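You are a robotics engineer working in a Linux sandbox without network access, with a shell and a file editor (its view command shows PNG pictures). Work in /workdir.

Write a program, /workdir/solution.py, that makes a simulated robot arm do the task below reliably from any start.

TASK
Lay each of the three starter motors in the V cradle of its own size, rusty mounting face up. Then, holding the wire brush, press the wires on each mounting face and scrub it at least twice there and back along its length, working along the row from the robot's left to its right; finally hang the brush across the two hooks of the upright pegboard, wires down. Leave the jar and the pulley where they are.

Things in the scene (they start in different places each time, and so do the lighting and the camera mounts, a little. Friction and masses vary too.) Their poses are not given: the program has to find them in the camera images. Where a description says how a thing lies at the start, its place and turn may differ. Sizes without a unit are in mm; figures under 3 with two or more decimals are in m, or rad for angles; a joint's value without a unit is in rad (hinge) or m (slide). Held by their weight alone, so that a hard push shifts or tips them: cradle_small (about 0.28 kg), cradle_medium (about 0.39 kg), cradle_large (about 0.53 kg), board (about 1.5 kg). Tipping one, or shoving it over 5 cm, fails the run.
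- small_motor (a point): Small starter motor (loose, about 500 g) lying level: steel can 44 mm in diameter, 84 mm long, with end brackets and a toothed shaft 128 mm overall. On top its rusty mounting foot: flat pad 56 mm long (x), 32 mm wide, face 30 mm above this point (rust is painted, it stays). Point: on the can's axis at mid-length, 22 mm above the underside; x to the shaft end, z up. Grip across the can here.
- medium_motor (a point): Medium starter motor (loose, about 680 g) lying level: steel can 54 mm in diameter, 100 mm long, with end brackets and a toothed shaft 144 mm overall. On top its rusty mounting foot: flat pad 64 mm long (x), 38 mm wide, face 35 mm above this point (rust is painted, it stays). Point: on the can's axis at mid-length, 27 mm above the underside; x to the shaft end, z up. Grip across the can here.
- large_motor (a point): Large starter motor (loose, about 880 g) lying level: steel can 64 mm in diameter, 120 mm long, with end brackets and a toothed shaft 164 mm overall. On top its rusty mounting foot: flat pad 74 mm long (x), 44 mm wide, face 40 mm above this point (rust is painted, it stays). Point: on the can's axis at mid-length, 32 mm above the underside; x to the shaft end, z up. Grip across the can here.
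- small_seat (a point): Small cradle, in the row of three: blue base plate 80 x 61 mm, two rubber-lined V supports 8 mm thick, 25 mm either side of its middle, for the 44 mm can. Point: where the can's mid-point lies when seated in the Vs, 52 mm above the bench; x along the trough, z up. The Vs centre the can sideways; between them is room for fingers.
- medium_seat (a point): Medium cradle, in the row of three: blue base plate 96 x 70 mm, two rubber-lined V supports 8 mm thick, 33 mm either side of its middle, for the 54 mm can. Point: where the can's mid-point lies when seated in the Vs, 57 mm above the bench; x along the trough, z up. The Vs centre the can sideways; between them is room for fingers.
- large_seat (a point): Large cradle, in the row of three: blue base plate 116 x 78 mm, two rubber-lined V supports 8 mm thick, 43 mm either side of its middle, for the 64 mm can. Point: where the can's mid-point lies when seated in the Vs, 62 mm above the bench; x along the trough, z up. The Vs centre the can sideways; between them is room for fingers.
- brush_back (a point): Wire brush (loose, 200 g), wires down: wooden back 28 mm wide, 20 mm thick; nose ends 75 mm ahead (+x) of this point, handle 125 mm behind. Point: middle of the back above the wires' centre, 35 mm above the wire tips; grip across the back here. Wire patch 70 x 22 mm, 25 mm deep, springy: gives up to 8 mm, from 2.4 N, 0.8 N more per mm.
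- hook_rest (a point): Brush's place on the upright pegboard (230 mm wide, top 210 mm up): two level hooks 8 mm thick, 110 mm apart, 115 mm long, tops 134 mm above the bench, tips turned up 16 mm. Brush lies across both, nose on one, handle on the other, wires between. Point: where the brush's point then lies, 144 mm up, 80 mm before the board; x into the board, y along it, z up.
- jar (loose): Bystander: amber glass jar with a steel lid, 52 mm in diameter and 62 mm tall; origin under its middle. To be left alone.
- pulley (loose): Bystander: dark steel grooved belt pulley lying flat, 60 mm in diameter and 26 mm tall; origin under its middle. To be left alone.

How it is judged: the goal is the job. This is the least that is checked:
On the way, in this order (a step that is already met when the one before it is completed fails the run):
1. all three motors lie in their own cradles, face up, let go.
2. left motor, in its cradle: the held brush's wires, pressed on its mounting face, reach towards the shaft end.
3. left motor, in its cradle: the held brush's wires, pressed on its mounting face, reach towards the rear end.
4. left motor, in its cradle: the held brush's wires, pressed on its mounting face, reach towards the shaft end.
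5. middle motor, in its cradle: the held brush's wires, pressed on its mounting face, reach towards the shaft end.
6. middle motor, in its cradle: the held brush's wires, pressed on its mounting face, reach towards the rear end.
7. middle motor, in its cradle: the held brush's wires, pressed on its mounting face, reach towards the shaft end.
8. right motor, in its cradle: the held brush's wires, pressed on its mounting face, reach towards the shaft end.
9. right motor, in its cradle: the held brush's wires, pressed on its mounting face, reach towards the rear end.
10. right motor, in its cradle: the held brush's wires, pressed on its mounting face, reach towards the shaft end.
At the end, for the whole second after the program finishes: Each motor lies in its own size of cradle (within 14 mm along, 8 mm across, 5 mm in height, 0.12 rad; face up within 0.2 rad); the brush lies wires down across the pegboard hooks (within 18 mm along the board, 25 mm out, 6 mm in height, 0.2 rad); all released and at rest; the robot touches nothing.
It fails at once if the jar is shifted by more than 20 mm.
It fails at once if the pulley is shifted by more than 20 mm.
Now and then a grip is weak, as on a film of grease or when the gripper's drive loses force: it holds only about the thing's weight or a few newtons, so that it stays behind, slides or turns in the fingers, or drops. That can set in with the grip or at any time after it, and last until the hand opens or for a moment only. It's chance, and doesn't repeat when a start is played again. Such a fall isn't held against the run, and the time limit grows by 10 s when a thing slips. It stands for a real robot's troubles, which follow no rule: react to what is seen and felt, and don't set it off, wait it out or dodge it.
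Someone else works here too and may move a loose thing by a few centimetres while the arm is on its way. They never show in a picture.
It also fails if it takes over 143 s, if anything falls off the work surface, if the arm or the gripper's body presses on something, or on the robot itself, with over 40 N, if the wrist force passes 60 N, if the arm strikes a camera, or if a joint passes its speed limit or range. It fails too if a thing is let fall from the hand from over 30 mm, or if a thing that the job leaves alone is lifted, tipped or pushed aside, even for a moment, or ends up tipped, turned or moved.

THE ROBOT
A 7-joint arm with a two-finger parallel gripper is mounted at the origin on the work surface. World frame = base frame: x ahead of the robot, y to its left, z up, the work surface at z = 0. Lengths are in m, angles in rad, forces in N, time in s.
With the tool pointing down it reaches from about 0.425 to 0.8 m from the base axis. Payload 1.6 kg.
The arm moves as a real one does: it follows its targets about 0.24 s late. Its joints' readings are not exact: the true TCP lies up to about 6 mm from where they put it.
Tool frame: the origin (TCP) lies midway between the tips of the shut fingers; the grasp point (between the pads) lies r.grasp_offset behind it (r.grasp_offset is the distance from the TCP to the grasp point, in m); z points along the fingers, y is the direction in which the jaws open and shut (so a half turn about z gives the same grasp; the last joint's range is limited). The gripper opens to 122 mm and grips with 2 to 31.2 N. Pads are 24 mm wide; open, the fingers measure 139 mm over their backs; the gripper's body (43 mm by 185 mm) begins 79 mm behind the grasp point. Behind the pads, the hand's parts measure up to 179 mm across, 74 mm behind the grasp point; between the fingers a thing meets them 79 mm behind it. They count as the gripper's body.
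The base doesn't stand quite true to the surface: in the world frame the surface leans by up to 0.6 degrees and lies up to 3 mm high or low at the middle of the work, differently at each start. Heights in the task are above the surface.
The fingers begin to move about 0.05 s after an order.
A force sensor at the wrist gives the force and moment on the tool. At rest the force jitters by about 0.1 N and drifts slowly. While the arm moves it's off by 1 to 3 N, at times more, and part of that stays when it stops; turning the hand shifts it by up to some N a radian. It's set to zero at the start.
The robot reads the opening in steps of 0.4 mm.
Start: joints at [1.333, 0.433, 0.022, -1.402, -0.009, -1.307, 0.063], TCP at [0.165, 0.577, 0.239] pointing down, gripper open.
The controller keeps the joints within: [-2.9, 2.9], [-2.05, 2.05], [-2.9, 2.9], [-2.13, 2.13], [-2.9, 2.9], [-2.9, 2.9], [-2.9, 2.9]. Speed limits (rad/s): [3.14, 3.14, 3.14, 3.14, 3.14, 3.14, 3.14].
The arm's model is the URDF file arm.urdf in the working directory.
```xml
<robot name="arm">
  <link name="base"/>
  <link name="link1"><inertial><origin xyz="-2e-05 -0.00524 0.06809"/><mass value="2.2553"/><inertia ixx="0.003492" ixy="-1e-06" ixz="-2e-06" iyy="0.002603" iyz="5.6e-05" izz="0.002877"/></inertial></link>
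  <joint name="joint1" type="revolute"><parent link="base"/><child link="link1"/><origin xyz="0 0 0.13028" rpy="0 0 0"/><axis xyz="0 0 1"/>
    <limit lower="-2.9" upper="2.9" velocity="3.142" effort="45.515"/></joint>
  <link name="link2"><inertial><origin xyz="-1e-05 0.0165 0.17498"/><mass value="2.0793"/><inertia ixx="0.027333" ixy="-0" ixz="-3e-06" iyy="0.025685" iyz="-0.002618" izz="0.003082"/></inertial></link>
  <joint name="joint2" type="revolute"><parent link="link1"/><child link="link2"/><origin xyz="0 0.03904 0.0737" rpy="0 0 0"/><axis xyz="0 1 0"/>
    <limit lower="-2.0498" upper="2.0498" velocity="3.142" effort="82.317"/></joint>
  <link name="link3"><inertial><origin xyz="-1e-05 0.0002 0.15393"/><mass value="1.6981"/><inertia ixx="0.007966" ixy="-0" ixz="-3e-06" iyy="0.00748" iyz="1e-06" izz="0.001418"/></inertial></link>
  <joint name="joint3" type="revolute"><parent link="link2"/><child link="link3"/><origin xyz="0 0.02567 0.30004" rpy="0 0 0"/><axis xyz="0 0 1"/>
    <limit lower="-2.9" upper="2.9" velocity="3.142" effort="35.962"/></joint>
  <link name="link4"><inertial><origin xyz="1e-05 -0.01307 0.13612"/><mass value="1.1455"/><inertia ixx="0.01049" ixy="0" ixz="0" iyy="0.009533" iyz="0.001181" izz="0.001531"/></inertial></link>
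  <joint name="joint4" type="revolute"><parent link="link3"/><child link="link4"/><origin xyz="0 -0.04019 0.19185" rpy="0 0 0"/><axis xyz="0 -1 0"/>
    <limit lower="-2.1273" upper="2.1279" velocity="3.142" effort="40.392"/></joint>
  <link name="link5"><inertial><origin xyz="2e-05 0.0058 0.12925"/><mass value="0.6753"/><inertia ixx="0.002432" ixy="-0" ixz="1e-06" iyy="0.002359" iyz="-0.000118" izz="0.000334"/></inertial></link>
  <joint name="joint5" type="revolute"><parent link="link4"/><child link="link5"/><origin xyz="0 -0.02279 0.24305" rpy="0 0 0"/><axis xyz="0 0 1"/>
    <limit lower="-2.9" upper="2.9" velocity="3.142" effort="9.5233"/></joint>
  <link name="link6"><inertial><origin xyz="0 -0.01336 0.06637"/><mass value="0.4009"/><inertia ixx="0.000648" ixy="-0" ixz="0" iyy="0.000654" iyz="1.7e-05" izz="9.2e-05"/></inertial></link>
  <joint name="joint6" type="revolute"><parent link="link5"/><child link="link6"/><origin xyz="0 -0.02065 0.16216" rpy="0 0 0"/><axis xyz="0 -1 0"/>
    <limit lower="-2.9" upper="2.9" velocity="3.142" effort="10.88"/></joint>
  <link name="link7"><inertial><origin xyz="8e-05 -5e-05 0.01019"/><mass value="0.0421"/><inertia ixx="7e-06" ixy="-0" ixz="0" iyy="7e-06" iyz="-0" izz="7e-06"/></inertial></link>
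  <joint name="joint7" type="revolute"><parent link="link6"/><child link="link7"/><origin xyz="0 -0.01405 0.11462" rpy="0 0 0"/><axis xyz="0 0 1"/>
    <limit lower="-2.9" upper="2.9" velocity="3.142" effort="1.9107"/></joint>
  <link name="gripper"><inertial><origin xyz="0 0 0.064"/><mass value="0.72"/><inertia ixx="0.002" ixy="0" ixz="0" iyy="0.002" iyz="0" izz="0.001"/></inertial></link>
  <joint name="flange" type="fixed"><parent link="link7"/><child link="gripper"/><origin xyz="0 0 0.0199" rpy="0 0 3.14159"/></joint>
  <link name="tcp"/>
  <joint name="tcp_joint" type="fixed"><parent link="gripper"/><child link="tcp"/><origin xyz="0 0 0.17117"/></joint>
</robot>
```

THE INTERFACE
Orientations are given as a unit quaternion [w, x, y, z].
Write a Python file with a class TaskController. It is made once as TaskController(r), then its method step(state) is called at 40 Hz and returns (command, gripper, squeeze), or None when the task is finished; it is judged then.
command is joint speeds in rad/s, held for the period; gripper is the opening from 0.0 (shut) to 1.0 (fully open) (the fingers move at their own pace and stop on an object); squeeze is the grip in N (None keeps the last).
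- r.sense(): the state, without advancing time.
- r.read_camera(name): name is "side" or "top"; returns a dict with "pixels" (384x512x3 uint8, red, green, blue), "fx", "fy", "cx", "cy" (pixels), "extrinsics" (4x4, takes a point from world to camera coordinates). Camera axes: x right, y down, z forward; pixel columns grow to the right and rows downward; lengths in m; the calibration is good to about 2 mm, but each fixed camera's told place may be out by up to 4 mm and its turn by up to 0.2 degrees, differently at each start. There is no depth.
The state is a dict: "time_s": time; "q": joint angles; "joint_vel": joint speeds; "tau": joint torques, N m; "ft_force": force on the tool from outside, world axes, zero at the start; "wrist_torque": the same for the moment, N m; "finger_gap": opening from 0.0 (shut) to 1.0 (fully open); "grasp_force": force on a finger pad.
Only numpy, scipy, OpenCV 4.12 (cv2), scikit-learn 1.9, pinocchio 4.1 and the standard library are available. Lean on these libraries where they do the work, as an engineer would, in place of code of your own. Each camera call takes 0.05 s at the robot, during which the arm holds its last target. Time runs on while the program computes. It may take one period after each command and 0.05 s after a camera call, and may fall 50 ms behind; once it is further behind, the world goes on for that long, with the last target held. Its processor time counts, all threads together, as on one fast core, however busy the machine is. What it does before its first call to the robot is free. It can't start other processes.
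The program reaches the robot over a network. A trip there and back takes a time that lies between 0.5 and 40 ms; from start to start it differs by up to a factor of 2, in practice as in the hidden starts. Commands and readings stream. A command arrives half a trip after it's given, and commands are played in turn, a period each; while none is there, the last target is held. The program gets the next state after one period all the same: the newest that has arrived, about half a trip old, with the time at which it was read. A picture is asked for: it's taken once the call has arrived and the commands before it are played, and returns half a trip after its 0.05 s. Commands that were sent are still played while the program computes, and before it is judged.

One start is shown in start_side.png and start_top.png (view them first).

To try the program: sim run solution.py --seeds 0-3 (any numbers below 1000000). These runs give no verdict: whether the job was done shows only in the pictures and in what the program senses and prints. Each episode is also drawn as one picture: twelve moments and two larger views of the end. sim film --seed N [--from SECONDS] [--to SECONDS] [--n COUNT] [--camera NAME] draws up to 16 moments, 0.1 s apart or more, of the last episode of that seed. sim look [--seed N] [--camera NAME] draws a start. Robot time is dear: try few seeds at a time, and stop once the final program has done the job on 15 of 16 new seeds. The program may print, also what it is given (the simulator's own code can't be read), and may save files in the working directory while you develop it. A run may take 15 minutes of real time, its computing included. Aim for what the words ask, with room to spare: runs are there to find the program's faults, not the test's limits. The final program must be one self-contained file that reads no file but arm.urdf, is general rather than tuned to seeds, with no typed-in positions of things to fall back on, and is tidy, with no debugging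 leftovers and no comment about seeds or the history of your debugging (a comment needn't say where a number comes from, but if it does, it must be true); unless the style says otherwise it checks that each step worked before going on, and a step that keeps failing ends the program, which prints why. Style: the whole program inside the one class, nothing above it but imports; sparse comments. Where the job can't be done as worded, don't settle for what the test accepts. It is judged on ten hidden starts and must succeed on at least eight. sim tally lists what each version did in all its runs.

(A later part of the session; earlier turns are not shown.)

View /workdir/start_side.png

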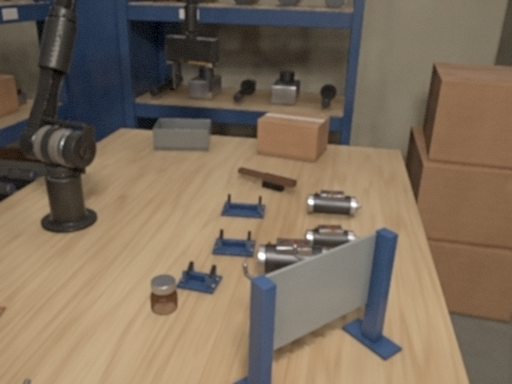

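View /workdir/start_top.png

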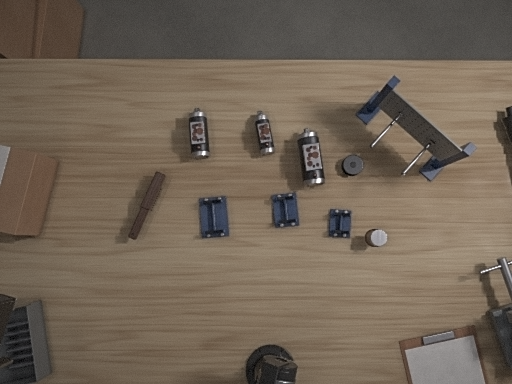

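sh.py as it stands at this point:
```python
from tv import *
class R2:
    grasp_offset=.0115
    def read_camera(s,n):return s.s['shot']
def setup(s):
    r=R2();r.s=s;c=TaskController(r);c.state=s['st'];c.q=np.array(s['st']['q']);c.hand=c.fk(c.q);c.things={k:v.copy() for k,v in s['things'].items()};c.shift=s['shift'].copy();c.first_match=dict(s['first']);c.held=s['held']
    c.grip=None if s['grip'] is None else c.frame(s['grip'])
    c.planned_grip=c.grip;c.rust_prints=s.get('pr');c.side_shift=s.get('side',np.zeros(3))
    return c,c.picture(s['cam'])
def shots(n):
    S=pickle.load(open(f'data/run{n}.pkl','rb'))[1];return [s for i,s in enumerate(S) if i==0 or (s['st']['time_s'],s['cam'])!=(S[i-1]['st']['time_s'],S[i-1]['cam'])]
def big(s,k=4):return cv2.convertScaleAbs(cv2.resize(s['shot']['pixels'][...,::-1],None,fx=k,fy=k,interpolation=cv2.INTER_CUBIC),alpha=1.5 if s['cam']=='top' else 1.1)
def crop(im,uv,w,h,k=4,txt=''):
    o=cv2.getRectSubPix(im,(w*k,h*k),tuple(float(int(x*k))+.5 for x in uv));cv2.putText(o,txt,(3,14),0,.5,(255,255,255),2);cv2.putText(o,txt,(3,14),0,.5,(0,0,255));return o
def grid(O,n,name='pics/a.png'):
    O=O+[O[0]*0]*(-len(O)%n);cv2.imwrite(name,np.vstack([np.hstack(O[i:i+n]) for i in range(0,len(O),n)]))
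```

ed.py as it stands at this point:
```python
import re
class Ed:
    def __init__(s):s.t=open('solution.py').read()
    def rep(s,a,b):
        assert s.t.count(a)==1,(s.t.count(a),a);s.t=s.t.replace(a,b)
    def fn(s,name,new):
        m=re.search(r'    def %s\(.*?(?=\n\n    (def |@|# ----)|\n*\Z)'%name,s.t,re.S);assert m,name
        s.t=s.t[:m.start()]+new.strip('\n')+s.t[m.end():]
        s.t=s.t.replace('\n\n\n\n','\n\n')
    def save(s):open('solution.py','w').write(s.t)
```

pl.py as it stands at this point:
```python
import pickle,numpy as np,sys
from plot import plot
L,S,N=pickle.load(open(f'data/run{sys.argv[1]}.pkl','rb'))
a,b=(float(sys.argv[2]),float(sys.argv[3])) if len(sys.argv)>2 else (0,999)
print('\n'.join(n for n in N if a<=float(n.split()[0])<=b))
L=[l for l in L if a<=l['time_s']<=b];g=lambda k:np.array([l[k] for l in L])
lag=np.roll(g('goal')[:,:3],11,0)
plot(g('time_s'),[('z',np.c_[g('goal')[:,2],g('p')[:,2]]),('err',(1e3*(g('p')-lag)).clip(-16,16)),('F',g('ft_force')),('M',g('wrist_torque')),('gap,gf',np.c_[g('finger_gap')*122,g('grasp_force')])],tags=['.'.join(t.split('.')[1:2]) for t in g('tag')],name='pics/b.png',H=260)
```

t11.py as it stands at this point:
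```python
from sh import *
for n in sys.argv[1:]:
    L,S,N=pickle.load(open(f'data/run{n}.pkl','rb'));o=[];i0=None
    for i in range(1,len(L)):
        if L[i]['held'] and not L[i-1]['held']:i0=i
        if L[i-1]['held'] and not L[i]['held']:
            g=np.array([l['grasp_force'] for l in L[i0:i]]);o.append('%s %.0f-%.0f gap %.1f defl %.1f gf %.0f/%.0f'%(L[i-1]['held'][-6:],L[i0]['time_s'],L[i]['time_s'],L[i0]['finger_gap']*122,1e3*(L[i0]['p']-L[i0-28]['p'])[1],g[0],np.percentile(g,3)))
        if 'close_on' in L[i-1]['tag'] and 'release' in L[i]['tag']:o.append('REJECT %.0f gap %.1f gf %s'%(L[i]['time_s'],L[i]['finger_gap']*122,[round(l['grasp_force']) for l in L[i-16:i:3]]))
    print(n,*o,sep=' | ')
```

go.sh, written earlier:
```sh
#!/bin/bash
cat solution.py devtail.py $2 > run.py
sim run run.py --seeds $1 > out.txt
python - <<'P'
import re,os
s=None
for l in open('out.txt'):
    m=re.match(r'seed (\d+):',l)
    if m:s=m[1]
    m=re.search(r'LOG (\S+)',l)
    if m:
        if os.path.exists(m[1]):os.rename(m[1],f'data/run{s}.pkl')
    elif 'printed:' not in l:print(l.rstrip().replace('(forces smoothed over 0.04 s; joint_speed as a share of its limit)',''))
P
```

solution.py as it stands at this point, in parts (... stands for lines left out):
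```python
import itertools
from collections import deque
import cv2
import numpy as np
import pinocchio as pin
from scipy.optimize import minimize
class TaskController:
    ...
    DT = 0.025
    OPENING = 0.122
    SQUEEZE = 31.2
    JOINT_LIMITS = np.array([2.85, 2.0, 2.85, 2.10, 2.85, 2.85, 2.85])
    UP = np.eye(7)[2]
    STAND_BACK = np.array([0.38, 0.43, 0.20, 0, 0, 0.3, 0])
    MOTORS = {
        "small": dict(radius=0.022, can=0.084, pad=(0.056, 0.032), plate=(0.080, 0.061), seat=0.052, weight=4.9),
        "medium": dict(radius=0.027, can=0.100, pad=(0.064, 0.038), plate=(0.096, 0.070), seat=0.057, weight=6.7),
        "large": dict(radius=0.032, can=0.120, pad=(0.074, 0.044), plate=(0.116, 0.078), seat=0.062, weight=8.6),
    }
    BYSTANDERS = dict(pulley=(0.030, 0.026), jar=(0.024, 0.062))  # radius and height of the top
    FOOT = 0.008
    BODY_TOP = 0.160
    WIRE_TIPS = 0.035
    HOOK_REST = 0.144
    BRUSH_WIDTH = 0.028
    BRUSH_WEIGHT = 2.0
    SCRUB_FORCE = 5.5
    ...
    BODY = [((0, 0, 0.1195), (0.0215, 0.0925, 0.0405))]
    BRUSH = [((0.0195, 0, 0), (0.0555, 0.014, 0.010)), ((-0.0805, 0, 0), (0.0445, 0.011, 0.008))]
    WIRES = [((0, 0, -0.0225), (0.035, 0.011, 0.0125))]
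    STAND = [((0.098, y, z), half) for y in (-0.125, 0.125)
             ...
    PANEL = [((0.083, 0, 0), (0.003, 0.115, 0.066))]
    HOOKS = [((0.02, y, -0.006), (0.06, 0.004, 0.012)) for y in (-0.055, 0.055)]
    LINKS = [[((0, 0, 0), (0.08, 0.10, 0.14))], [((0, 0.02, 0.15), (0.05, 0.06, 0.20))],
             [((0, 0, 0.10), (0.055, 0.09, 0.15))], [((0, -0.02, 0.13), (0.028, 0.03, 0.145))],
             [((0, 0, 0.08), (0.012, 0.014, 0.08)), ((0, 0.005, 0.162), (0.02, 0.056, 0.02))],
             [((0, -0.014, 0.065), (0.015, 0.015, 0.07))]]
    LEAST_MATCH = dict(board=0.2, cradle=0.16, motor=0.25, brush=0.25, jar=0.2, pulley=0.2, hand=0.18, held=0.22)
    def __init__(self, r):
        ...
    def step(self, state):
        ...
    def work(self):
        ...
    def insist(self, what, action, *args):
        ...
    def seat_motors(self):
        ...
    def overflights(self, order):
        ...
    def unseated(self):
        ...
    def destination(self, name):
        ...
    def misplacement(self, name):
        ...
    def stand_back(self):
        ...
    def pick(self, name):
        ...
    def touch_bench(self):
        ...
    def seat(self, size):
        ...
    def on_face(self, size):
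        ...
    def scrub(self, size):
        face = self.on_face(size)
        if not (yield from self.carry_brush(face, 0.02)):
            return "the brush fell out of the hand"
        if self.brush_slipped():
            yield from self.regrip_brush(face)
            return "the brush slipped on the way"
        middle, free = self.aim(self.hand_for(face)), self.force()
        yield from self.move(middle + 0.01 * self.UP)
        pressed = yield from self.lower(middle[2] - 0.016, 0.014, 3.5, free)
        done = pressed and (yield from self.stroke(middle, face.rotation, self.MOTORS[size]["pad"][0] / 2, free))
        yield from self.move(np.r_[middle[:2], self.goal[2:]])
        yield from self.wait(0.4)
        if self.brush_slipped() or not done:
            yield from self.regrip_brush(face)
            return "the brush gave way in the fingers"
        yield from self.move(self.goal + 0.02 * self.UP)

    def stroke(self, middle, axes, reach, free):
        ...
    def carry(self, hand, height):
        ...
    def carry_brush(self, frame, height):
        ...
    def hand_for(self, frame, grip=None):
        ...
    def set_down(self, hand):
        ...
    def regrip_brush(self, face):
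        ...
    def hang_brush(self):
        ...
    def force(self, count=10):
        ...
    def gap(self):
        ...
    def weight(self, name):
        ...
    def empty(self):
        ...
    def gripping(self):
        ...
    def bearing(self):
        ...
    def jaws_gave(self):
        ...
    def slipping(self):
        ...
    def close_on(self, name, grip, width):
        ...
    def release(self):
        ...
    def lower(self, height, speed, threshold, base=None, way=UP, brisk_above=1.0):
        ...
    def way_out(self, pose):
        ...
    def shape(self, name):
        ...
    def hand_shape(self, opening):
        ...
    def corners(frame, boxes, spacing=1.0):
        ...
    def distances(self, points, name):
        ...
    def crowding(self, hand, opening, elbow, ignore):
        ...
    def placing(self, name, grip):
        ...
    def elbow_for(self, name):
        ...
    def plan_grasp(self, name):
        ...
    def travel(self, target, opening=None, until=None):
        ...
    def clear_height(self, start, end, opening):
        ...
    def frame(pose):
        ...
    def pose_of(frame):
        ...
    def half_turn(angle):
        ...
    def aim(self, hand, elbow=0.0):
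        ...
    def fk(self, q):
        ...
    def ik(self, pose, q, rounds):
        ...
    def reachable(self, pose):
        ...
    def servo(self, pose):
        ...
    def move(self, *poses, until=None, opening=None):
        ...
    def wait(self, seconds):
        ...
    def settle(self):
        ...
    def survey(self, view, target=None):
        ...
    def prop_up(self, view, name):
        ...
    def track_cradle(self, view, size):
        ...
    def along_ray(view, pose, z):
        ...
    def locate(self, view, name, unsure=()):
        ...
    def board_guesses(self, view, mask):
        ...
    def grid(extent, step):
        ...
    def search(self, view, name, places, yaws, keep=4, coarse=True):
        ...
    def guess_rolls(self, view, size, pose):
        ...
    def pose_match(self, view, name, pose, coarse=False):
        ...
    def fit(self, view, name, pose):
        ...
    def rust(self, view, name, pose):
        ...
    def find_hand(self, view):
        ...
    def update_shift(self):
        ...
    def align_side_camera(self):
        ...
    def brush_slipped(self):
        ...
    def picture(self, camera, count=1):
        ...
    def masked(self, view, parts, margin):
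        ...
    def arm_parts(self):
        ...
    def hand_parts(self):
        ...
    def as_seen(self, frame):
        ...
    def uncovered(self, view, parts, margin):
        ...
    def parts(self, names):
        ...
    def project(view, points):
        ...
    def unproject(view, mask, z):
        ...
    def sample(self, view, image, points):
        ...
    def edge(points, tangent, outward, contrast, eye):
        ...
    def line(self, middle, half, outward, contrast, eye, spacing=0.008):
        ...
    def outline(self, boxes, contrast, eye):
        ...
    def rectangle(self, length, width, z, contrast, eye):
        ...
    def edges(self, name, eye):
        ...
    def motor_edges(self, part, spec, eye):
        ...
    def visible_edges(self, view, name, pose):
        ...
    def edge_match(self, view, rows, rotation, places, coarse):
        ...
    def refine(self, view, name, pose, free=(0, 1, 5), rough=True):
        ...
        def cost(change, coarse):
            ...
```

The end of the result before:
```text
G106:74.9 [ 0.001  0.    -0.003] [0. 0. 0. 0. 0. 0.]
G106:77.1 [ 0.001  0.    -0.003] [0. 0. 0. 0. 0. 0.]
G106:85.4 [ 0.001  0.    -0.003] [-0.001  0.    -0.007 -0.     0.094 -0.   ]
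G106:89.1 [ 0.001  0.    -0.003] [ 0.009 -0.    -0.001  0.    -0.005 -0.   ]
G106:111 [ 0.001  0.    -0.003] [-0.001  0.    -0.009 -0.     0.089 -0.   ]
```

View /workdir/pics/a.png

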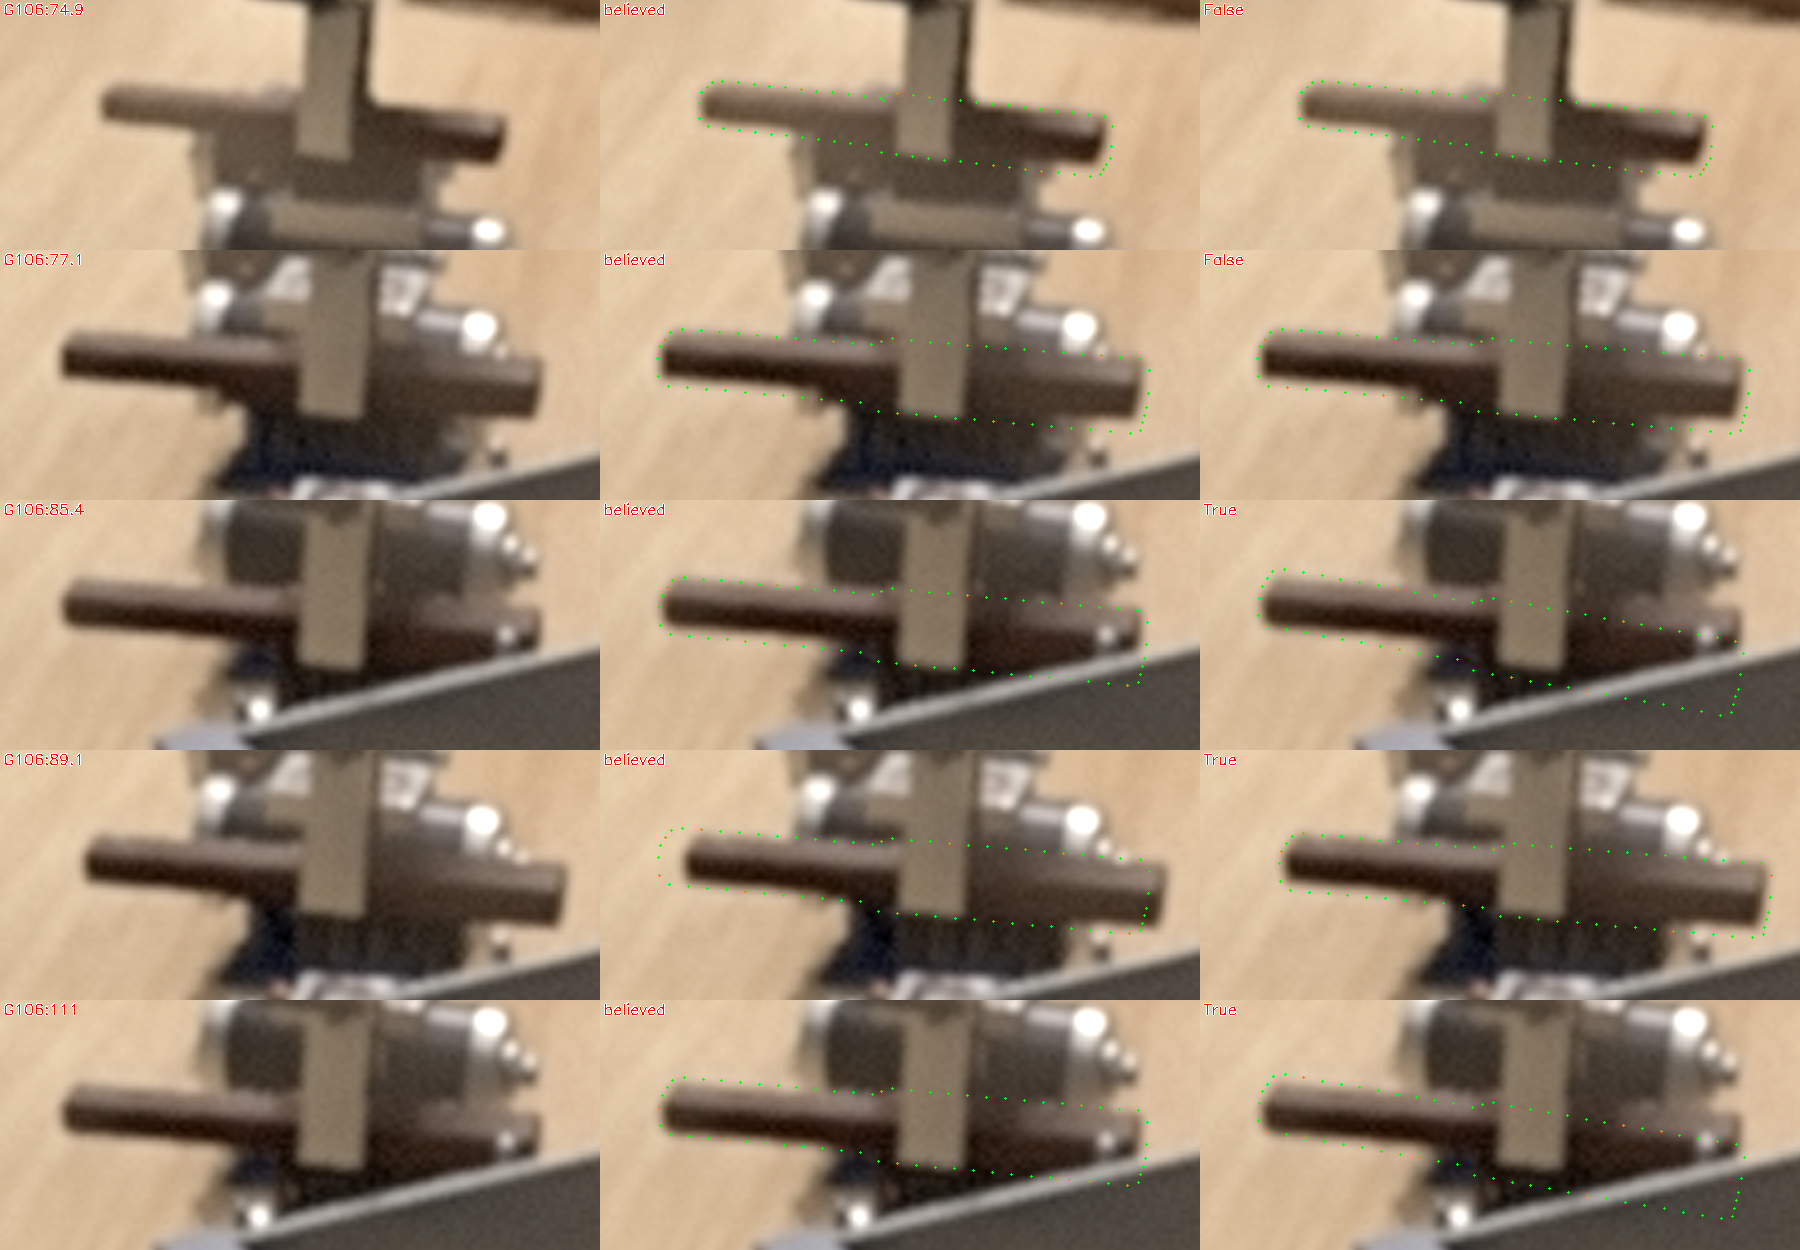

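```bash
cd /workdir && cat > t18.py <<'E'
from sh import *
def chk(self):
        view = self.masked(self.picture("side"), self.parts(["board"]) + self.hand_parts(), 0.004)
        hand, fits = self.as_seen(self.hand), []
        slides = self.grid(0.036, 0.004)[:, (0, 2, 1)] * (1, 1, 0.6) @ hand.rotation.T
        for pitch in np.arange(-18, 19) * 0.07:
            frame = hand * self.frame([0, 0, 0, 0, pitch, 0]) * self.planned_grip.inverse()
            matches = self.edge_match(view, self.edges("brush", frame.actInv(view["eye"])), frame.rotation,
                                      frame.translation + slides, True)
            fits.append((matches.max(), self.pose_of(frame) + np.r_[slides[matches.argmax()], 0, 0, 0]))
        believed = hand * self.grip.inverse()
        seen, match = self.refine(view, "brush", self.pose_of(believed), (0, 2, 4), False)
        other, other_match = self.refine(view, "brush", max(fits, key=lambda fit: fit[0])[1], (0, 2, 4))
        ch=lambda p:(self.pose_of(believed.actInv(self.frame(p)))[[0,2,4]]*1e3).round()
        pm=lambda p:self.pose_match(view,'brush',p)
        return self.visible_edges(view,'brush',self.pose_of(believed))[1],match,other_match,pm(self.pose_of(believed)),pm(seen),pm(other),ch(seen),ch(other)
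N=0;A=[]
for n in 'C5 C6 C7 C8 D9 D11 E15 F16 F19 F35 F41 G100 G101 G102 G103 G104 G105 G106 G107'.split():
  for s in shots(n):
    if s['cam']!='side' or s['held']!='brush':continue
    c,v=setup(s);c.planned_grip=c.frame([-.008,0,.002,0,.05,0]);o=chk(c);N+=1
    if o[0]<.75 or any(abs(o[6])>(5,7,50)) or any(abs(o[7])>(5,7,50)):print(n,'%.1f'%s['st']['time_s'],s['tag'][-24:].ljust(24),'sh %.2f m %.2f %.2f  pm %.2f %.2f %.2f'%o[:6],o[6],o[7])
    else:A.append(np.r_[o[:6],o[6]])
print(N,np.percentile(A,[0,5,50,95,100],axis=0))
E
OMP_NUM_THREADS=1 python t18.py
```

```text
C5 75.2 scrub.carry.settle       sh 0.82 m 0.30 0.41  pm 0.23 0.25 0.33 [-1. -2.  3.] [-0. 10. -7.]
C5 83.0 scrub.wait               sh 0.81 m 0.32 0.47  pm 0.05 0.26 0.36 [-0.  9. 55.] [  1.  17. -15.]
C5 96.2 hang_brush.carry.settle  sh 0.74 m 0.37 0.36  pm 0.24 0.28 0.28 [  1.  -2. -14.] [  1.  -2. -13.]
C6 58.6 scrub.carry.settle       sh 0.84 m 0.43 0.42  pm 0.32 0.36 0.35 [-2.  2. -6.] [-1. -6. 79.]
C6 67.1 scrub.wait               sh 0.84 m 0.42 0.42  pm 0.20 0.35 0.35 [-3.  4. 51.] [-3.  4. 49.]
C6 69.9 scrub.carry.settle       sh 0.84 m 0.40 0.42  pm 0.30 0.34 0.36 [ -3.   2. -23.] [-2. -6. 68.]
C6 90.9 hang_brush.carry.settle  sh 0.69 m 0.33 0.32  pm 0.20 0.23 0.22 [-3.  0. 22.] [-3. -1. -6.]
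C7 69.1 scrub.wait               sh 0.84 m 0.48 0.52  pm 0.16 0.40 0.43 [-1. 10. -5.] [ -2.  12. -19.]
C7 82.3 scrub.carry.settle       sh 0.81 m 0.49 0.49  pm 0.29 0.40 0.40 [ -1.   2. -61.] [ -1.   2. -62.]
C7 92.7 hang_brush.carry.settle  sh 0.69 m 0.49 0.49  pm 0.13 0.35 0.35 [  2.  -4. -10.] [  2.  -4. -11.]
C8 66.5 scrub.wait               sh 0.81 m 0.43 0.45  pm 0.23 0.36 0.37 [-3.  4.  4.] [ -6.   6. -16.]
C8 68.2 scrub.carry.settle       sh 0.81 m 0.46 0.46  pm 0.20 0.38 0.38 [-6.  4.  3.] [-6.  4.  1.]
C8 76.6 scrub.wait               sh 0.61 m 0.11 0.46  pm 0.07 0.07 0.32 [ 1. -2.  9.] [-6. 13. -6.]
C8 77.3 rush.set_down.lower.wait sh 0.69 m 0.46 0.49  pm 0.32 0.33 0.33 [ 1. -1.  8.] [ 1. -0. -2.]
C8 88.2 scrub.wait               sh 0.74 m 0.47 0.46  pm 0.35 0.36 0.36 [ -0.   3. -15.] [1. 1. 4.]
D9 104.4 carry_brush.carry.settle sh 0.76 m 0.31 0.31  pm 0.07 0.24 0.22 [ 4. -6. -1.] [  3.  -9. -63.]
E15 97.3 carry_brush.carry.settle sh 0.68 m 0.47 0.47  pm 0.32 0.35 0.35 [ -0.   1. -17.] [ -0.   2. -23.]
F16 71.8 scrub.wait               sh 0.82 m 0.50 0.52  pm 0.18 0.42 0.42 [-1.  8. -5.] [ 5.  8. -5.]
F16 72.2 rush.set_down.lower.wait sh 0.84 m 0.42 0.50  pm 0.19 0.35 0.42 [-1.  3. 57.] [-1.  7.  3.]
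F16 83.1 scrub.wait               sh 0.82 m 0.46 0.48  pm 0.34 0.38 0.39 [-2.  0. 26.] [  9.   5. -24.]
F16 94.9 carry_brush.carry.settle sh 0.71 m 0.47 0.48  pm 0.31 0.35 0.35 [  1.   0. -20.] [  3.  -0. -18.]
F19 89.8 scrub.wait               sh 0.86 m 0.35 0.46  pm 0.17 0.30 0.39 [ 2.  5. 72.] [ 3. 12. -7.]
F19 90.2 rush.set_down.lower.wait sh 0.83 m 0.35 0.46  pm 0.18 0.30 0.39 [ 1.  5. 69.] [ 2. 12. -8.]
F19 92.5 carry_brush.carry.settle sh 0.83 m 0.51 0.51  pm 0.34 0.42 0.42 [ 2.  0. 51.] [ 2. -0. 51.]
F19 102.2 carry_brush.carry.settle sh 0.82 m 0.46 0.46  pm 0.28 0.39 0.39 [ 2. -1. 61.] [ 2. -1. 59.]
F19 113.0 carry_brush.carry.settle sh 0.68 m 0.48 0.48  pm 0.20 0.37 0.37 [ 4. -4. 48.] [ 4. -4. 48.]
F35 98.5 scrub.wait               sh 0.84 m 0.58 0.58  pm 0.20 0.49 0.51 [ 2. 10. -2.] [ 3. 11. -5.]
F35 98.9 rush.set_down.lower.wait sh 0.84 m 0.58 0.59  pm 0.21 0.49 0.49 [ 1. 10.  1.] [ 1. 11. -5.]
F35 130.2 scrub.wait               sh 0.79 m 0.49 0.51  pm 0.36 0.40 0.39 [ 1. -0. 34.] [ 2. -2. 53.]
F35 132.5 carry_brush.carry.settle sh 0.74 m 0.44 0.45  pm 0.30 0.33 0.33 [-2. -1. 14.] [-3. -1. 13.]
F41 95.8 scrub.wait               sh 0.74 m 0.41 0.41  pm 0.27 0.31 0.32 [ -1.   5. -36.] [ -1.   5. -33.]
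F41 98.1 carry_brush.carry.settle sh 0.68 m 0.37 0.36  pm 0.23 0.26 0.26 [0. 2. 4.] [0. 1. 5.]
G100 79.9 carry_brush.carry.settle sh 0.69 m 0.41 0.41  pm 0.27 0.31 0.30 [ 3. -2.  3.] [ 3. -2.  4.]
G101 80.8 carry_brush.carry.settle sh 0.66 m 0.48 0.49  pm 0.22 0.33 0.35 [ 1. -5. 23.] [-1. -4. 21.]
G102 64.2 scrub.wait               sh 0.83 m 0.41 0.42  pm 0.05 0.34 0.35 [-3. 10. -3.] [ -3.  11. -12.]
G102 64.7 rush.set_down.lower.wait sh 0.81 m 0.39 0.42  pm 0.06 0.33 0.34 [-3. 10. -1.] [ -3.  11. -14.]
G102 96.4 scrub.wait               sh 0.65 m 0.44 0.45  pm 0.27 0.29 0.30 [-1.  1. -1.] [-2.  1. -8.]
G104 78.6 scrub.wait               sh 0.74 m 0.47 0.47  pm 0.33 0.39 0.39 [ 1.  2. -1.] [ 1.  3. -3.]
G104 80.9 carry_brush.carry.settle sh 0.69 m 0.41 0.42  pm 0.29 0.30 0.30 [ -3.  -0. -18.] [ 5. -1. -5.]
G105 70.8 carry_brush.carry.settle sh 0.82 m 0.45 0.46  pm 0.32 0.38 0.38 [-3. -1. 13.] [ -4.   5. -58.]
G105 81.9 carry_brush.carry.settle sh 0.71 m 0.46 0.47  pm 0.31 0.36 0.36 [-4.  0. -2.] [-4.  0. -1.]
G106 85.4 scrub.wait               sh 0.61 m 0.35 0.42  pm 0.22 0.22 0.23 [-1. -0. 16.] [-1. -7. 94.]
G106 86.5 rush.set_down.lower.wait sh 0.56 m 0.40 0.40  pm 0.22 0.22 0.25 [ 2.  1. -4.] [  0.   4. -36.]
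G106 89.1 carry_brush.carry.settle sh 0.77 m 0.33 0.36  pm 0.19 0.28 0.30 [  8.  -2. -59.] [ 9. -1. -5.]
G106 91.4 rush.set_down.lower.wait sh 0.60 m 0.35 0.43  pm 0.25 0.24 0.23 [0. 0. 6.] [-0. -8. 93.]
G106 98.5 scrub.wait               sh 0.60 m 0.38 0.38  pm 0.18 0.22 0.22 [ 1. -5. 95.] [ 1. -5. 95.]
G106 100.3 rip_brush.set_down.lower sh 0.55 m 0.32 0.38  pm 0.18 0.19 0.23 [ 0.  0. 10.] [-0.  2. 90.]
G106 111.0 scrub.wait               sh 0.61 m 0.35 0.42  pm 0.22 0.23 0.23 [-0. -1.  1.] [-1. -9. 89.]
G106 112.1 rush.set_down.lower.wait sh 0.55 m 0.44 0.42  pm 0.25 0.25 0.27 [1. 1. 5.] [  1.   3. -17.]
G106 114.7 carry_brush.carry.settle sh 0.77 m 0.36 0.33  pm 0.25 0.29 0.24 [ 3. -1. 20.] [ 2. -6. 68.]
G106 122.5 scrub.wait               sh 0.63 m 0.35 0.41  pm 0.19 0.23 0.23 [ 3. -6. 61.] [  2. -12. 121.]
G106 123.8 rush.set_down.lower.wait sh 0.55 m 0.44 0.45  pm 0.24 0.27 0.28 [ 1.  1. -0.] [  2.   2. -13.]
G107 79.8 carry_brush.carry.settle sh 0.71 m 0.45 0.43  pm 0.28 0.32 0.32 [  2.  -1. -11.] [ 2. -1. -9.]
168 [[  0.758   0.314   0.314   0.172   0.255   0.255  -4.     -4.    -42.   ]
 [  0.774   0.359   0.358   0.246   0.302   0.299  -3.     -2.    -23.   ]
 [  0.825   0.477   0.477   0.357   0.395   0.395  -1.      1.     -5.   ]
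 [  0.841   0.563   0.566   0.438   0.475   0.475   2.      4.3    30.   ]
 [  0.855   0.585   0.59    0.472   0.499   0.506   3.      7.     46.   ]]
```

```bash
cd /workdir && python - <<'E'
from ed import Ed
e=Ed()
e.rep('''        seen, match = self.refine(view, "brush", self.pose_of(believed), (0, 2, 4), False)
        other, other_match = self.refine(view, "brush", max(fits, key=lambda fit: fit[0])[1], (0, 2, 4))
        if other_match > 1.1 * match:
            seen, match = other, other_match
        change = self.pose_of(believed.actInv(self.frame(seen))) * (1, 0, 1, 0, 1, 0)
        moved = match > self.LEAST_MATCH["held"] and any(abs(change) > (0.008, 1, 0.012, 1, 0.08, 1))
''','''        near = self.refine(view, "brush", self.pose_of(believed), (0, 2, 4), False)
        far = self.refine(view, "brush", max(fits, key=lambda fit: fit[0])[1], (0, 2, 4))
        # Rivals are scored over all their edges, so that hiding behind the board gains nothing.
        scores = [self.pose_match(view, "brush", pose) for pose in (self.pose_of(believed), near[0], far[0])]
        seen, match = far if scores[2] > 1.1 * scores[1] else near
        change = self.pose_of(believed.actInv(self.frame(seen))) * (1, 0, 1, 0, 1, 0)
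        convincing = match > self.LEAST_MATCH["held"] and max(scores) > 1.3 * scores[0]
        moved = convincing and any(abs(change) > (0.008, 1, 0.012, 1, 0.08, 1))
''')
e.rep('''        if not (yield from self.carry_brush(face, 0.02)):
            return "the brush fell out of the hand"
        if self.brush_slipped():
            yield from self.regrip_brush(face)
            return "the brush slipped on the way"
''','''        for regripped in (False, True):
            if not (yield from self.carry_brush(face, 0.02)):
                return "the brush fell out of the hand"
            if not self.brush_slipped() or regripped:
                break
            print("The brush slipped on the way; taking a fresh grip.")
            yield from self.regrip_brush(face)
''')
e.rep('''            yield from self.regrip_brush(face)
            return "the brush gave way in the fingers"
''','''            yield from self.regrip_brush(face)
        if not done:
            return "the brush gave way in the fingers"
''')
e.save()
E
cat > t19.py <<'E'
from sh import *
for n in 'C5 C6 C7 C8 D9 D11 E15 F16 F19 F35 F41 G100 G101 G102 G103 G104 G105 G106 G107'.split():
  for s in shots(n):
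    if s['cam']!='side' or s['held']!='brush':continue
    c,v=setup(s);c.planned_grip=c.frame([-.008,0,.002,0,.05,0]);g=c.pose_of(c.grip)
    if c.brush_slipped():print(n,'%.1f'%s['st']['time_s'],g[[0,2,4]],c.pose_of(c.grip)[[0,2,4]])
E
OMP_NUM_THREADS=1 python t19.py; grep -n "def scrub" -A24 solution.py; ls inj*.py; tail -n2 inj[1-9]*.py
```

```text
C5 83.0 [-0.008  0.002  0.15 ] [-0.009 -0.015  0.165]
C8 76.6 [-0.008  0.002  0.05 ] [-0.002 -0.011  0.056]
G106 89.1 [-0.008  0.002  0.05 ] [-0.016  0.005  0.109]
233:    def scrub(self, size):
234-        face = self.on_face(size)
235-        for regripped in (False, True):
236-            if not (yield from self.carry_brush(face, 0.02)):
237-                return "the brush fell out of the hand"
238-            if not self.brush_slipped() or regripped:
239-                break
240-            print("The brush slipped on the way; taking a fresh grip.")
241-            yield from self.regrip_brush(face)
242-        middle, free = self.aim(self.hand_for(face)), self.force()
243-        yield from self.move(middle + 0.01 * self.UP)
244-        pressed = yield from self.lower(middle[2] - 0.016, 0.014, 3.5, free)
245-        done = pressed and (yield from self.stroke(middle, face.rotation, self.MOTORS[size]["pad"][0] / 2, free))
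246-        yield from self.move(np.r_[middle[:2], self.goal[2:]])
247-        yield from self.wait(0.4)
248-        if self.brush_slipped() or not done:
249-            yield from self.regrip_brush(face)
250-        if not done:
251-            return "the brush gave way in the fingers"
252-        yield from self.move(self.goal + 0.02 * self.UP)
253-
254-    def stroke(self, middle, axes, reach, free):
255-        """Strokes from end to end of the face, holding the force and the line."""
256-        offset = np.array([0, 0, self.goal[2] - middle[2] - 0.002])
257-        lowest, highest, ends = offset[2] - 0.0045, offset[2] + 0.0015, 0
inj.py
inj0.py
tail: cannot open 'inj[1-9]*.py' for reading: No such file or directory
```

```bash
cd /workdir && sed -i 's/scores\[2\] > 1.1 \* scores\[1\]/scores[2] > 1.05 * scores[1]/' solution.py && OMP_NUM_THREADS=1 python t19.py && md5sum solution.py && ./go.sh 106,108,109,110
```

```text
C5 83.0 [-0.008  0.002  0.15 ] [-0.009 -0.015  0.165]
C7 69.1 [-0.008  0.002  0.05 ] [-0.007 -0.01   0.069]
C8 76.6 [-0.008  0.002  0.05 ] [-0.002 -0.011  0.056]
G106 89.1 [-0.008  0.002  0.05 ] [-0.017  0.003  0.055]
3d6a24cb32921047fe27c97678272f91  solution.py
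seed 106: ran (89.81 s, 4.27 s of it while the program computed)
  peaks : {'wrist_N': 8.7, 'joint_speed': 0.59}
    Done: motors seated and scrubbed, brush on its hooks.
    motor large [ 0.473 -0.     0.     0.057  0.     0.   ]
    motor medium [-0.715 -0.     0.    -0.057  0.     0.   ]
    motor small [ 0.736 -0.     0.     0.044 -0.     0.   ]
    brush [ 0.574  4.628  0.     0.    -0.     0.01 ]
seed 108: ran (91.76 s, 4.78 s of it while the program computed)
  peaks : {'wrist_N': 10.0, 'joint_speed': 0.65}; upsets: ['starter_small was moved 27 mm at 3.2 s']
    Trying to seat the small motor: it has moved.
    Done: motors seated and scrubbed, brush on its hooks.
    motor large [-0.812 -0.     0.    -0.019 -0.     0.   ]
    motor medium [ 1.725  0.     0.    -0.017  0.     0.   ]
    motor small [2.323 0.    0.    0.047 0.    0.   ]
    brush [ 2.725  3.779  0.     0.    -0.     0.015]
seed 109: ran (86.43 s, 4.16 s of it while the program computed)
  peaks : {'wrist_N': 10.65, 'joint_speed': 0.61}
    Done: motors seated and scrubbed, brush on its hooks.
    motor large [ 0.047 -0.     0.    -0.045 -0.     0.   ]
    motor medium [-1.98   0.     0.    -0.099 -0.     0.   ]
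    motor small [ 1.269  0.     0.    -0.09  -0.     0.   ]
    brush [ 1.69   1.528  0.     0.    -0.     0.018]
seed 110: ran (97.82 s, 4.22 s of it while the program computed)
  peaks : {'wrist_N': 9.1, 'joint_speed': 0.54}
    Trying to scrub the medium motor: the brush gave way in the fingers.
    Done: motors seated and scrubbed, brush on its hooks.
    motor large [ 0.284  0.     0.     0.043 -0.     0.   ]
    motor medium [-0.06   0.     0.     0.052 -0.     0.   ]
    motor small [ 0.952 -0.     0.    -0.008 -0.     0.   ]
    brush [ 1.292  3.864  0.     0.    -0.     0.008]
seed 106 drawn, picture: /workdir/pics/film_52_106.png
seed 108 drawn, picture: /workdir/pics/film_52_108.png
seed 109 drawn, picture: /workdir/pics/film_52_109.png
seed 110 drawn, picture: /workdir/pics/film_52_110.png
4 run
```

```bash
cd /workdir && python pl.py 110 45 98 | grep inhand; ./go.sh 111-115
```

View /workdir/pics/b.png

```text
49.3 inhand False [-0.008  0.     0.002  0.     0.15   0.   ]
56.0 inhand False [-0.008  0.     0.002  0.     0.15   0.   ]
56.4 inhand False [-0.008  0.     0.002  0.     0.15   0.   ]
58.7 inhand False [-0.008  0.     0.002  0.     0.15   0.   ]
67.2 inhand False [-0.008  0.     0.002  0.     0.15   0.   ]
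69.1 inhand False [-0.008  0.     0.002  0.     0.15   0.   ]
77.9 inhand False [-0.008  0.     0.002  0.     0.15   0.   ]
79.6 inhand False [-0.008  0.     0.002  0.     0.15   0.   ]
87.7 inhand False [-0.008  0.     0.002  0.     0.15   0.   ]
90.1 inhand False [-0.008  0.     0.002  0.     0.15   0.   ]
seed 111: ran (95.35 s, 5.09 s of it while the program computed)
  peaks : {'wrist_N': 9.57, 'joint_speed': 0.61}
    Trying to seat the small motor: the grip is wrong or weak.
    Done: motors seated and scrubbed, brush on its hooks.
    motor large [ 0.419 -0.     0.     0.04   0.     0.   ]
    motor medium [-1.116 -0.     0.    -0.066 -0.     0.   ]
    motor small [ 0.079  0.     0.     0.003 -0.     0.   ]
    brush [-0.674  4.455  0.     0.    -0.     0.022]
seed 112: ran (88.35 s, 3.82 s of it while the program computed)
  peaks : {'wrist_N': 10.12, 'joint_speed': 0.63}
    Done: motors seated and scrubbed, brush on its hooks.
    motor large [ 0.916  0.     0.     0.003 -0.     0.   ]
    motor medium [ 2.437 -0.     0.     0.035 -0.     0.   ]
    motor small [-1.698 -0.     0.     0.016  0.    -0.   ]
    brush [-0.705  2.696  0.     0.    -0.     0.009]
seed 113: ran (90.23 s, 3.82 s of it while the program computed)
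  peaks : {'wrist_N': 9.56, 'joint_speed': 0.59}
    Done: motors seated and scrubbed, brush on its hooks.
    motor large [-0.088  0.     0.     0.05   0.     0.   ]
    motor medium [ 0.257 -0.     0.     0.046  0.     0.   ]
    motor small [-1.758  0.     0.     0.047 -0.     0.   ]
    brush [ 2.659  4.661  0.     0.    -0.     0.005]
seed 114: ran (94.4 s, 4.29 s of it while the program computed)
  peaks : {'wrist_N': 9.92, 'joint_speed': 0.62}
    Trying to seat the small motor: the grip is wrong or weak.
    Giving up: lost sight of the brush.
    motor large [ 5.237 -0.     0.     0.002 -0.     0.   ]
    motor medium [-1.929 -0.     0.    -0.058  0.     0.   ]
    motor small [ 0.984  0.     0.    -0.086 -0.     0.   ]
    brush [0. 0. 0. 0. 0. 0.]
seed 115: ran (93.23 s, 3.99 s of it while the program computed)
  peaks : {'wrist_N': 10.75, 'joint_speed': 0.53}
    Trying to seat the small motor: the grip is wrong or weak.
    Done: motors seated and scrubbed, brush on its hooks.
    motor large [ 1.233 -0.     0.    -0.025  0.     0.   ]
    motor medium [ 2.728 -0.     0.     0.003 -0.     0.   ]
    motor small [-1.048  0.     0.     0.025  0.     0.   ]
    brush [ 0.519  3.009  0.     0.    -0.     0.015]
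seed 111 drawn, picture: /workdir/pics/film_57_111.png
seed 112 drawn, picture: /workdir/pics/film_57_112.png
seed 113 drawn, picture: /workdir/pics/film_57_113.png
seed 114 drawn, picture: /workdir/pics/film_57_114.png
seed 115 drawn, picture: /workdir/pics/film_57_115.png
5 run
```

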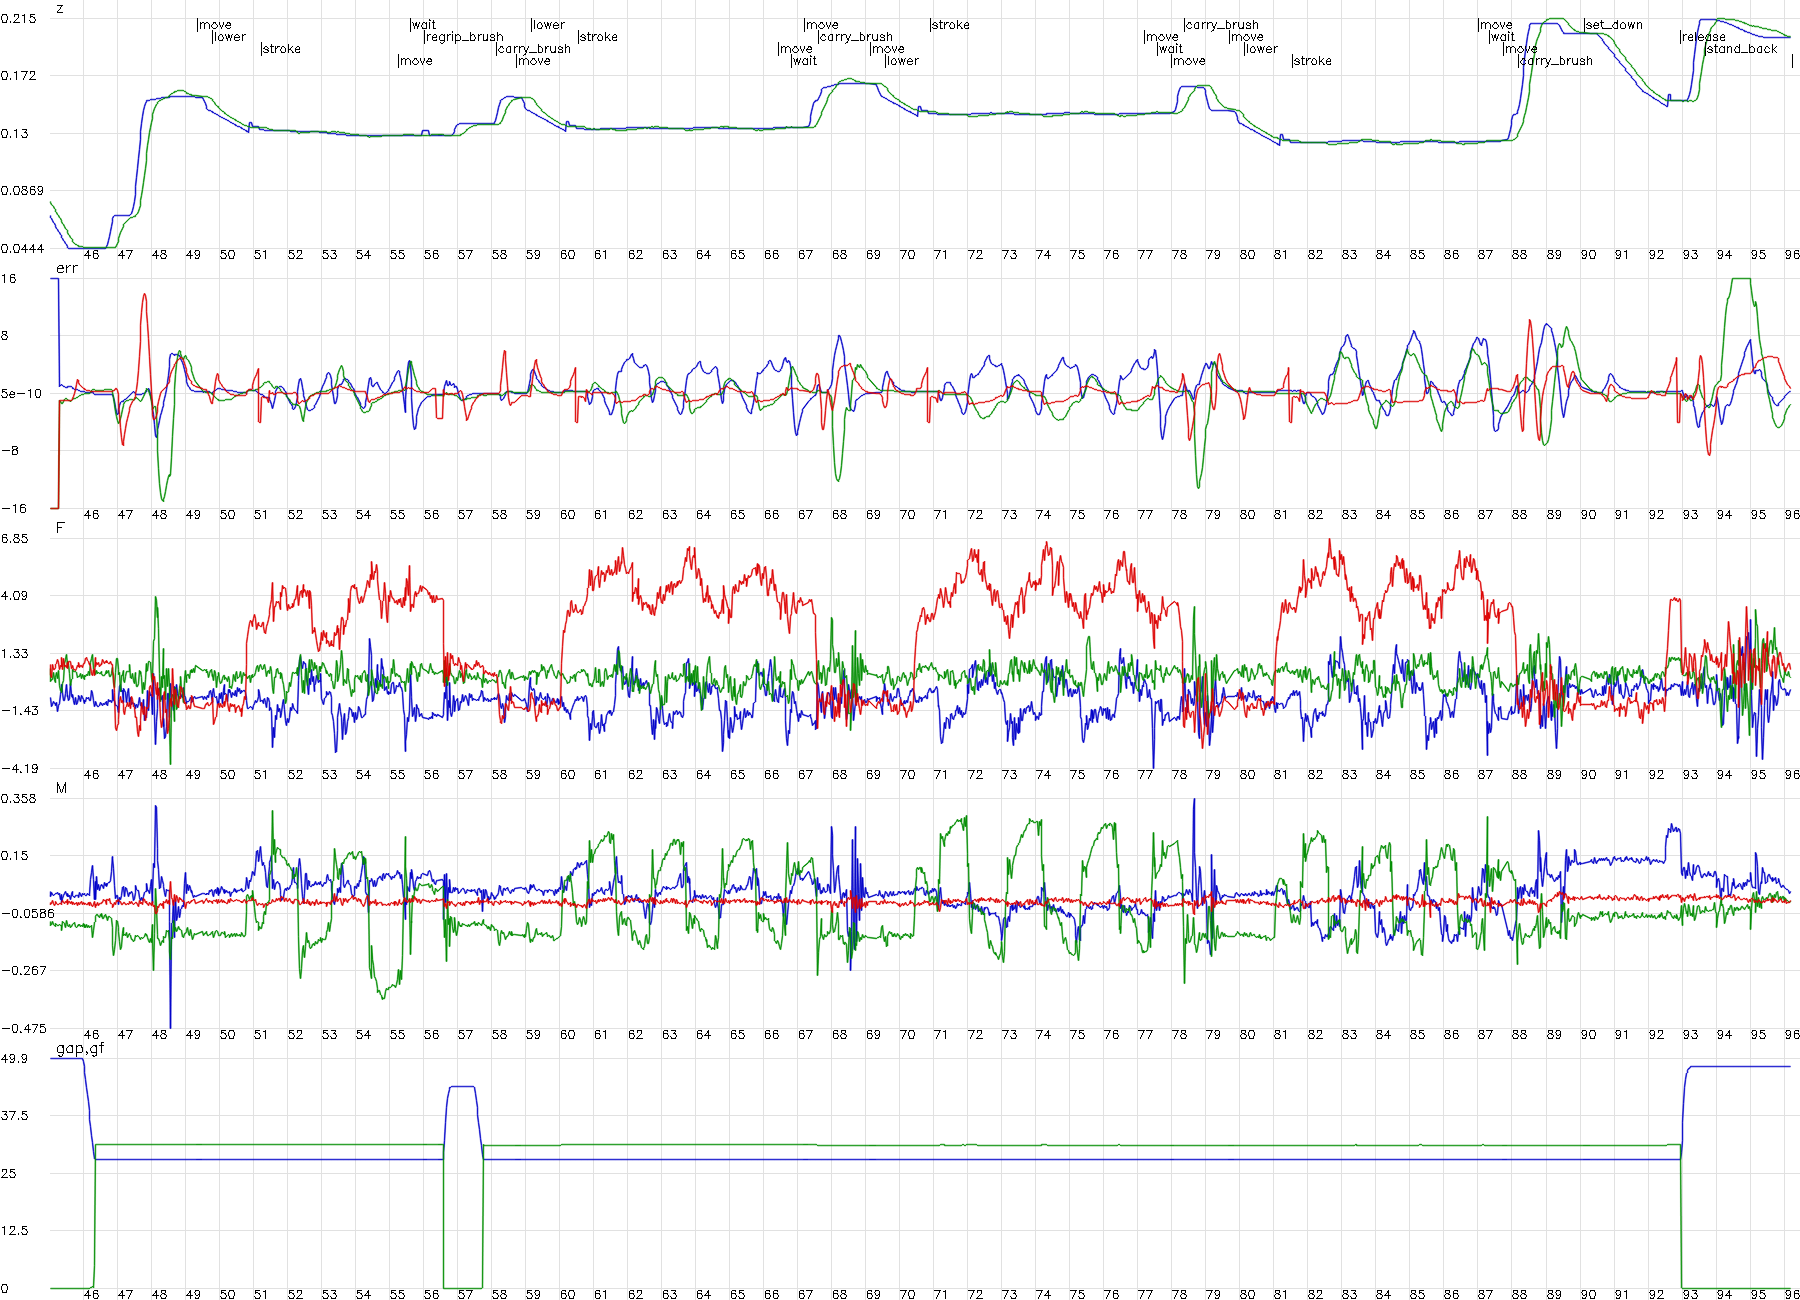

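View /workdir/pics/film_57_114.png

```bash
cd /workdir && for i in 106 108 109 110 111 112 113 114 115; do cp data/run$i.pkl data/runH$i.pkl; done; python pl.py 114 80 98; python t11.py H111 H114 H115 G106
```

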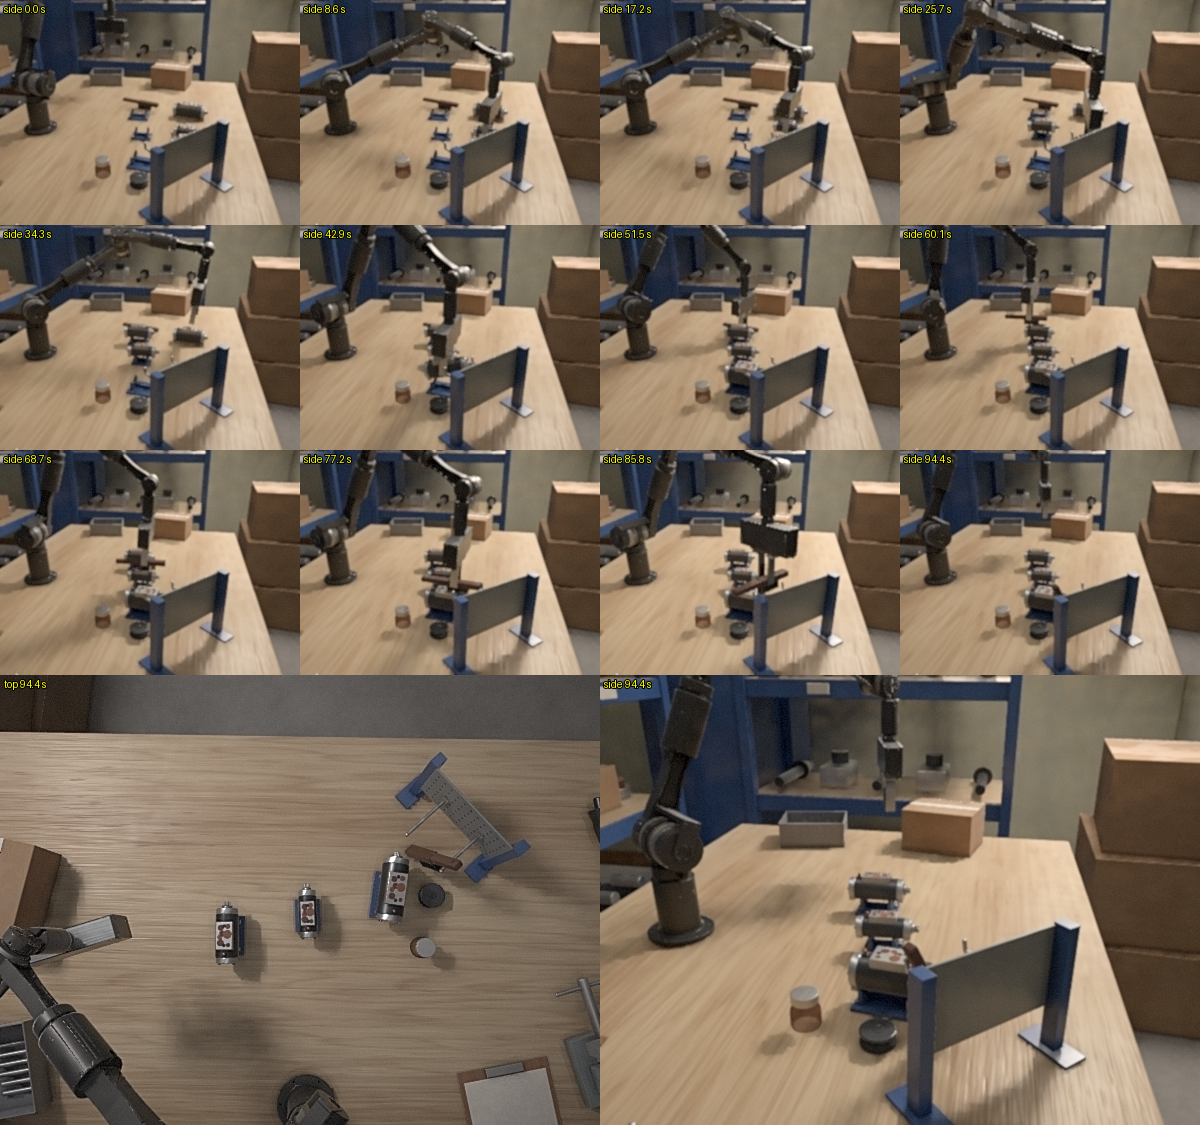

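```text
83.4 inhand False [-0.008  0.     0.002  0.     0.05   0.   ]
85.7 shift [0.3 0.9 3.9] hang_brush.carry_brush.carry.settle 0.43
85.7 inhand False [-0.008  0.     0.002  0.     0.05   0.   ]
92.7 locate brush False [ 0.584 -0.284  0.144  0.    -0.     0.861] moved 0.0
H111 | REJECT 12 gap 43.5 gf [0, 31, 31, 31, 29, 26] |  small 18-23 gap 43.5 defl 0.2 gf 31/31 |  large 30-35 gap 63.7 defl 0.3 gf 31/31 | medium 41-46 gap 53.8 defl 0.3 gf 31/31 | brush 53-90 gap 27.8 defl 0.3 gf 31/31
H114 | REJECT 11 gap 43.8 gf [0, 31, 31, 31, 12, 11] |  small 16-21 gap 43.5 defl 0.6 gf 31/31 | medium 27-32 gap 53.8 defl -0.5 gf 31/31 |  large 39-44 gap 63.7 defl -1.2 gf 31/31 | brush 52-89 gap 27.8 defl -0.1 gf 31/2
H115 |  large 11-17 gap 63.7 defl 0.3 gf 31/31 | medium 23-28 gap 53.8 defl 0.2 gf 31/31 | REJECT 34 gap 43.5 gf [0, 31, 31, 31, 23, 23] |  small 39-44 gap 43.5 defl 0.4 gf 31/31 | brush 52-88 gap 27.8 defl 0.5 gf 31/31
G106 | medium 11-16 gap 53.8 defl 1.1 gf 31/31 |  large 23-28 gap 63.7 defl -0.8 gf 31/31 | REJECT 34 gap 43.8 gf [0, 31, 31, 20, 14, 13] |  small 40-45 gap 43.5 defl 0.2 gf 31/31
```

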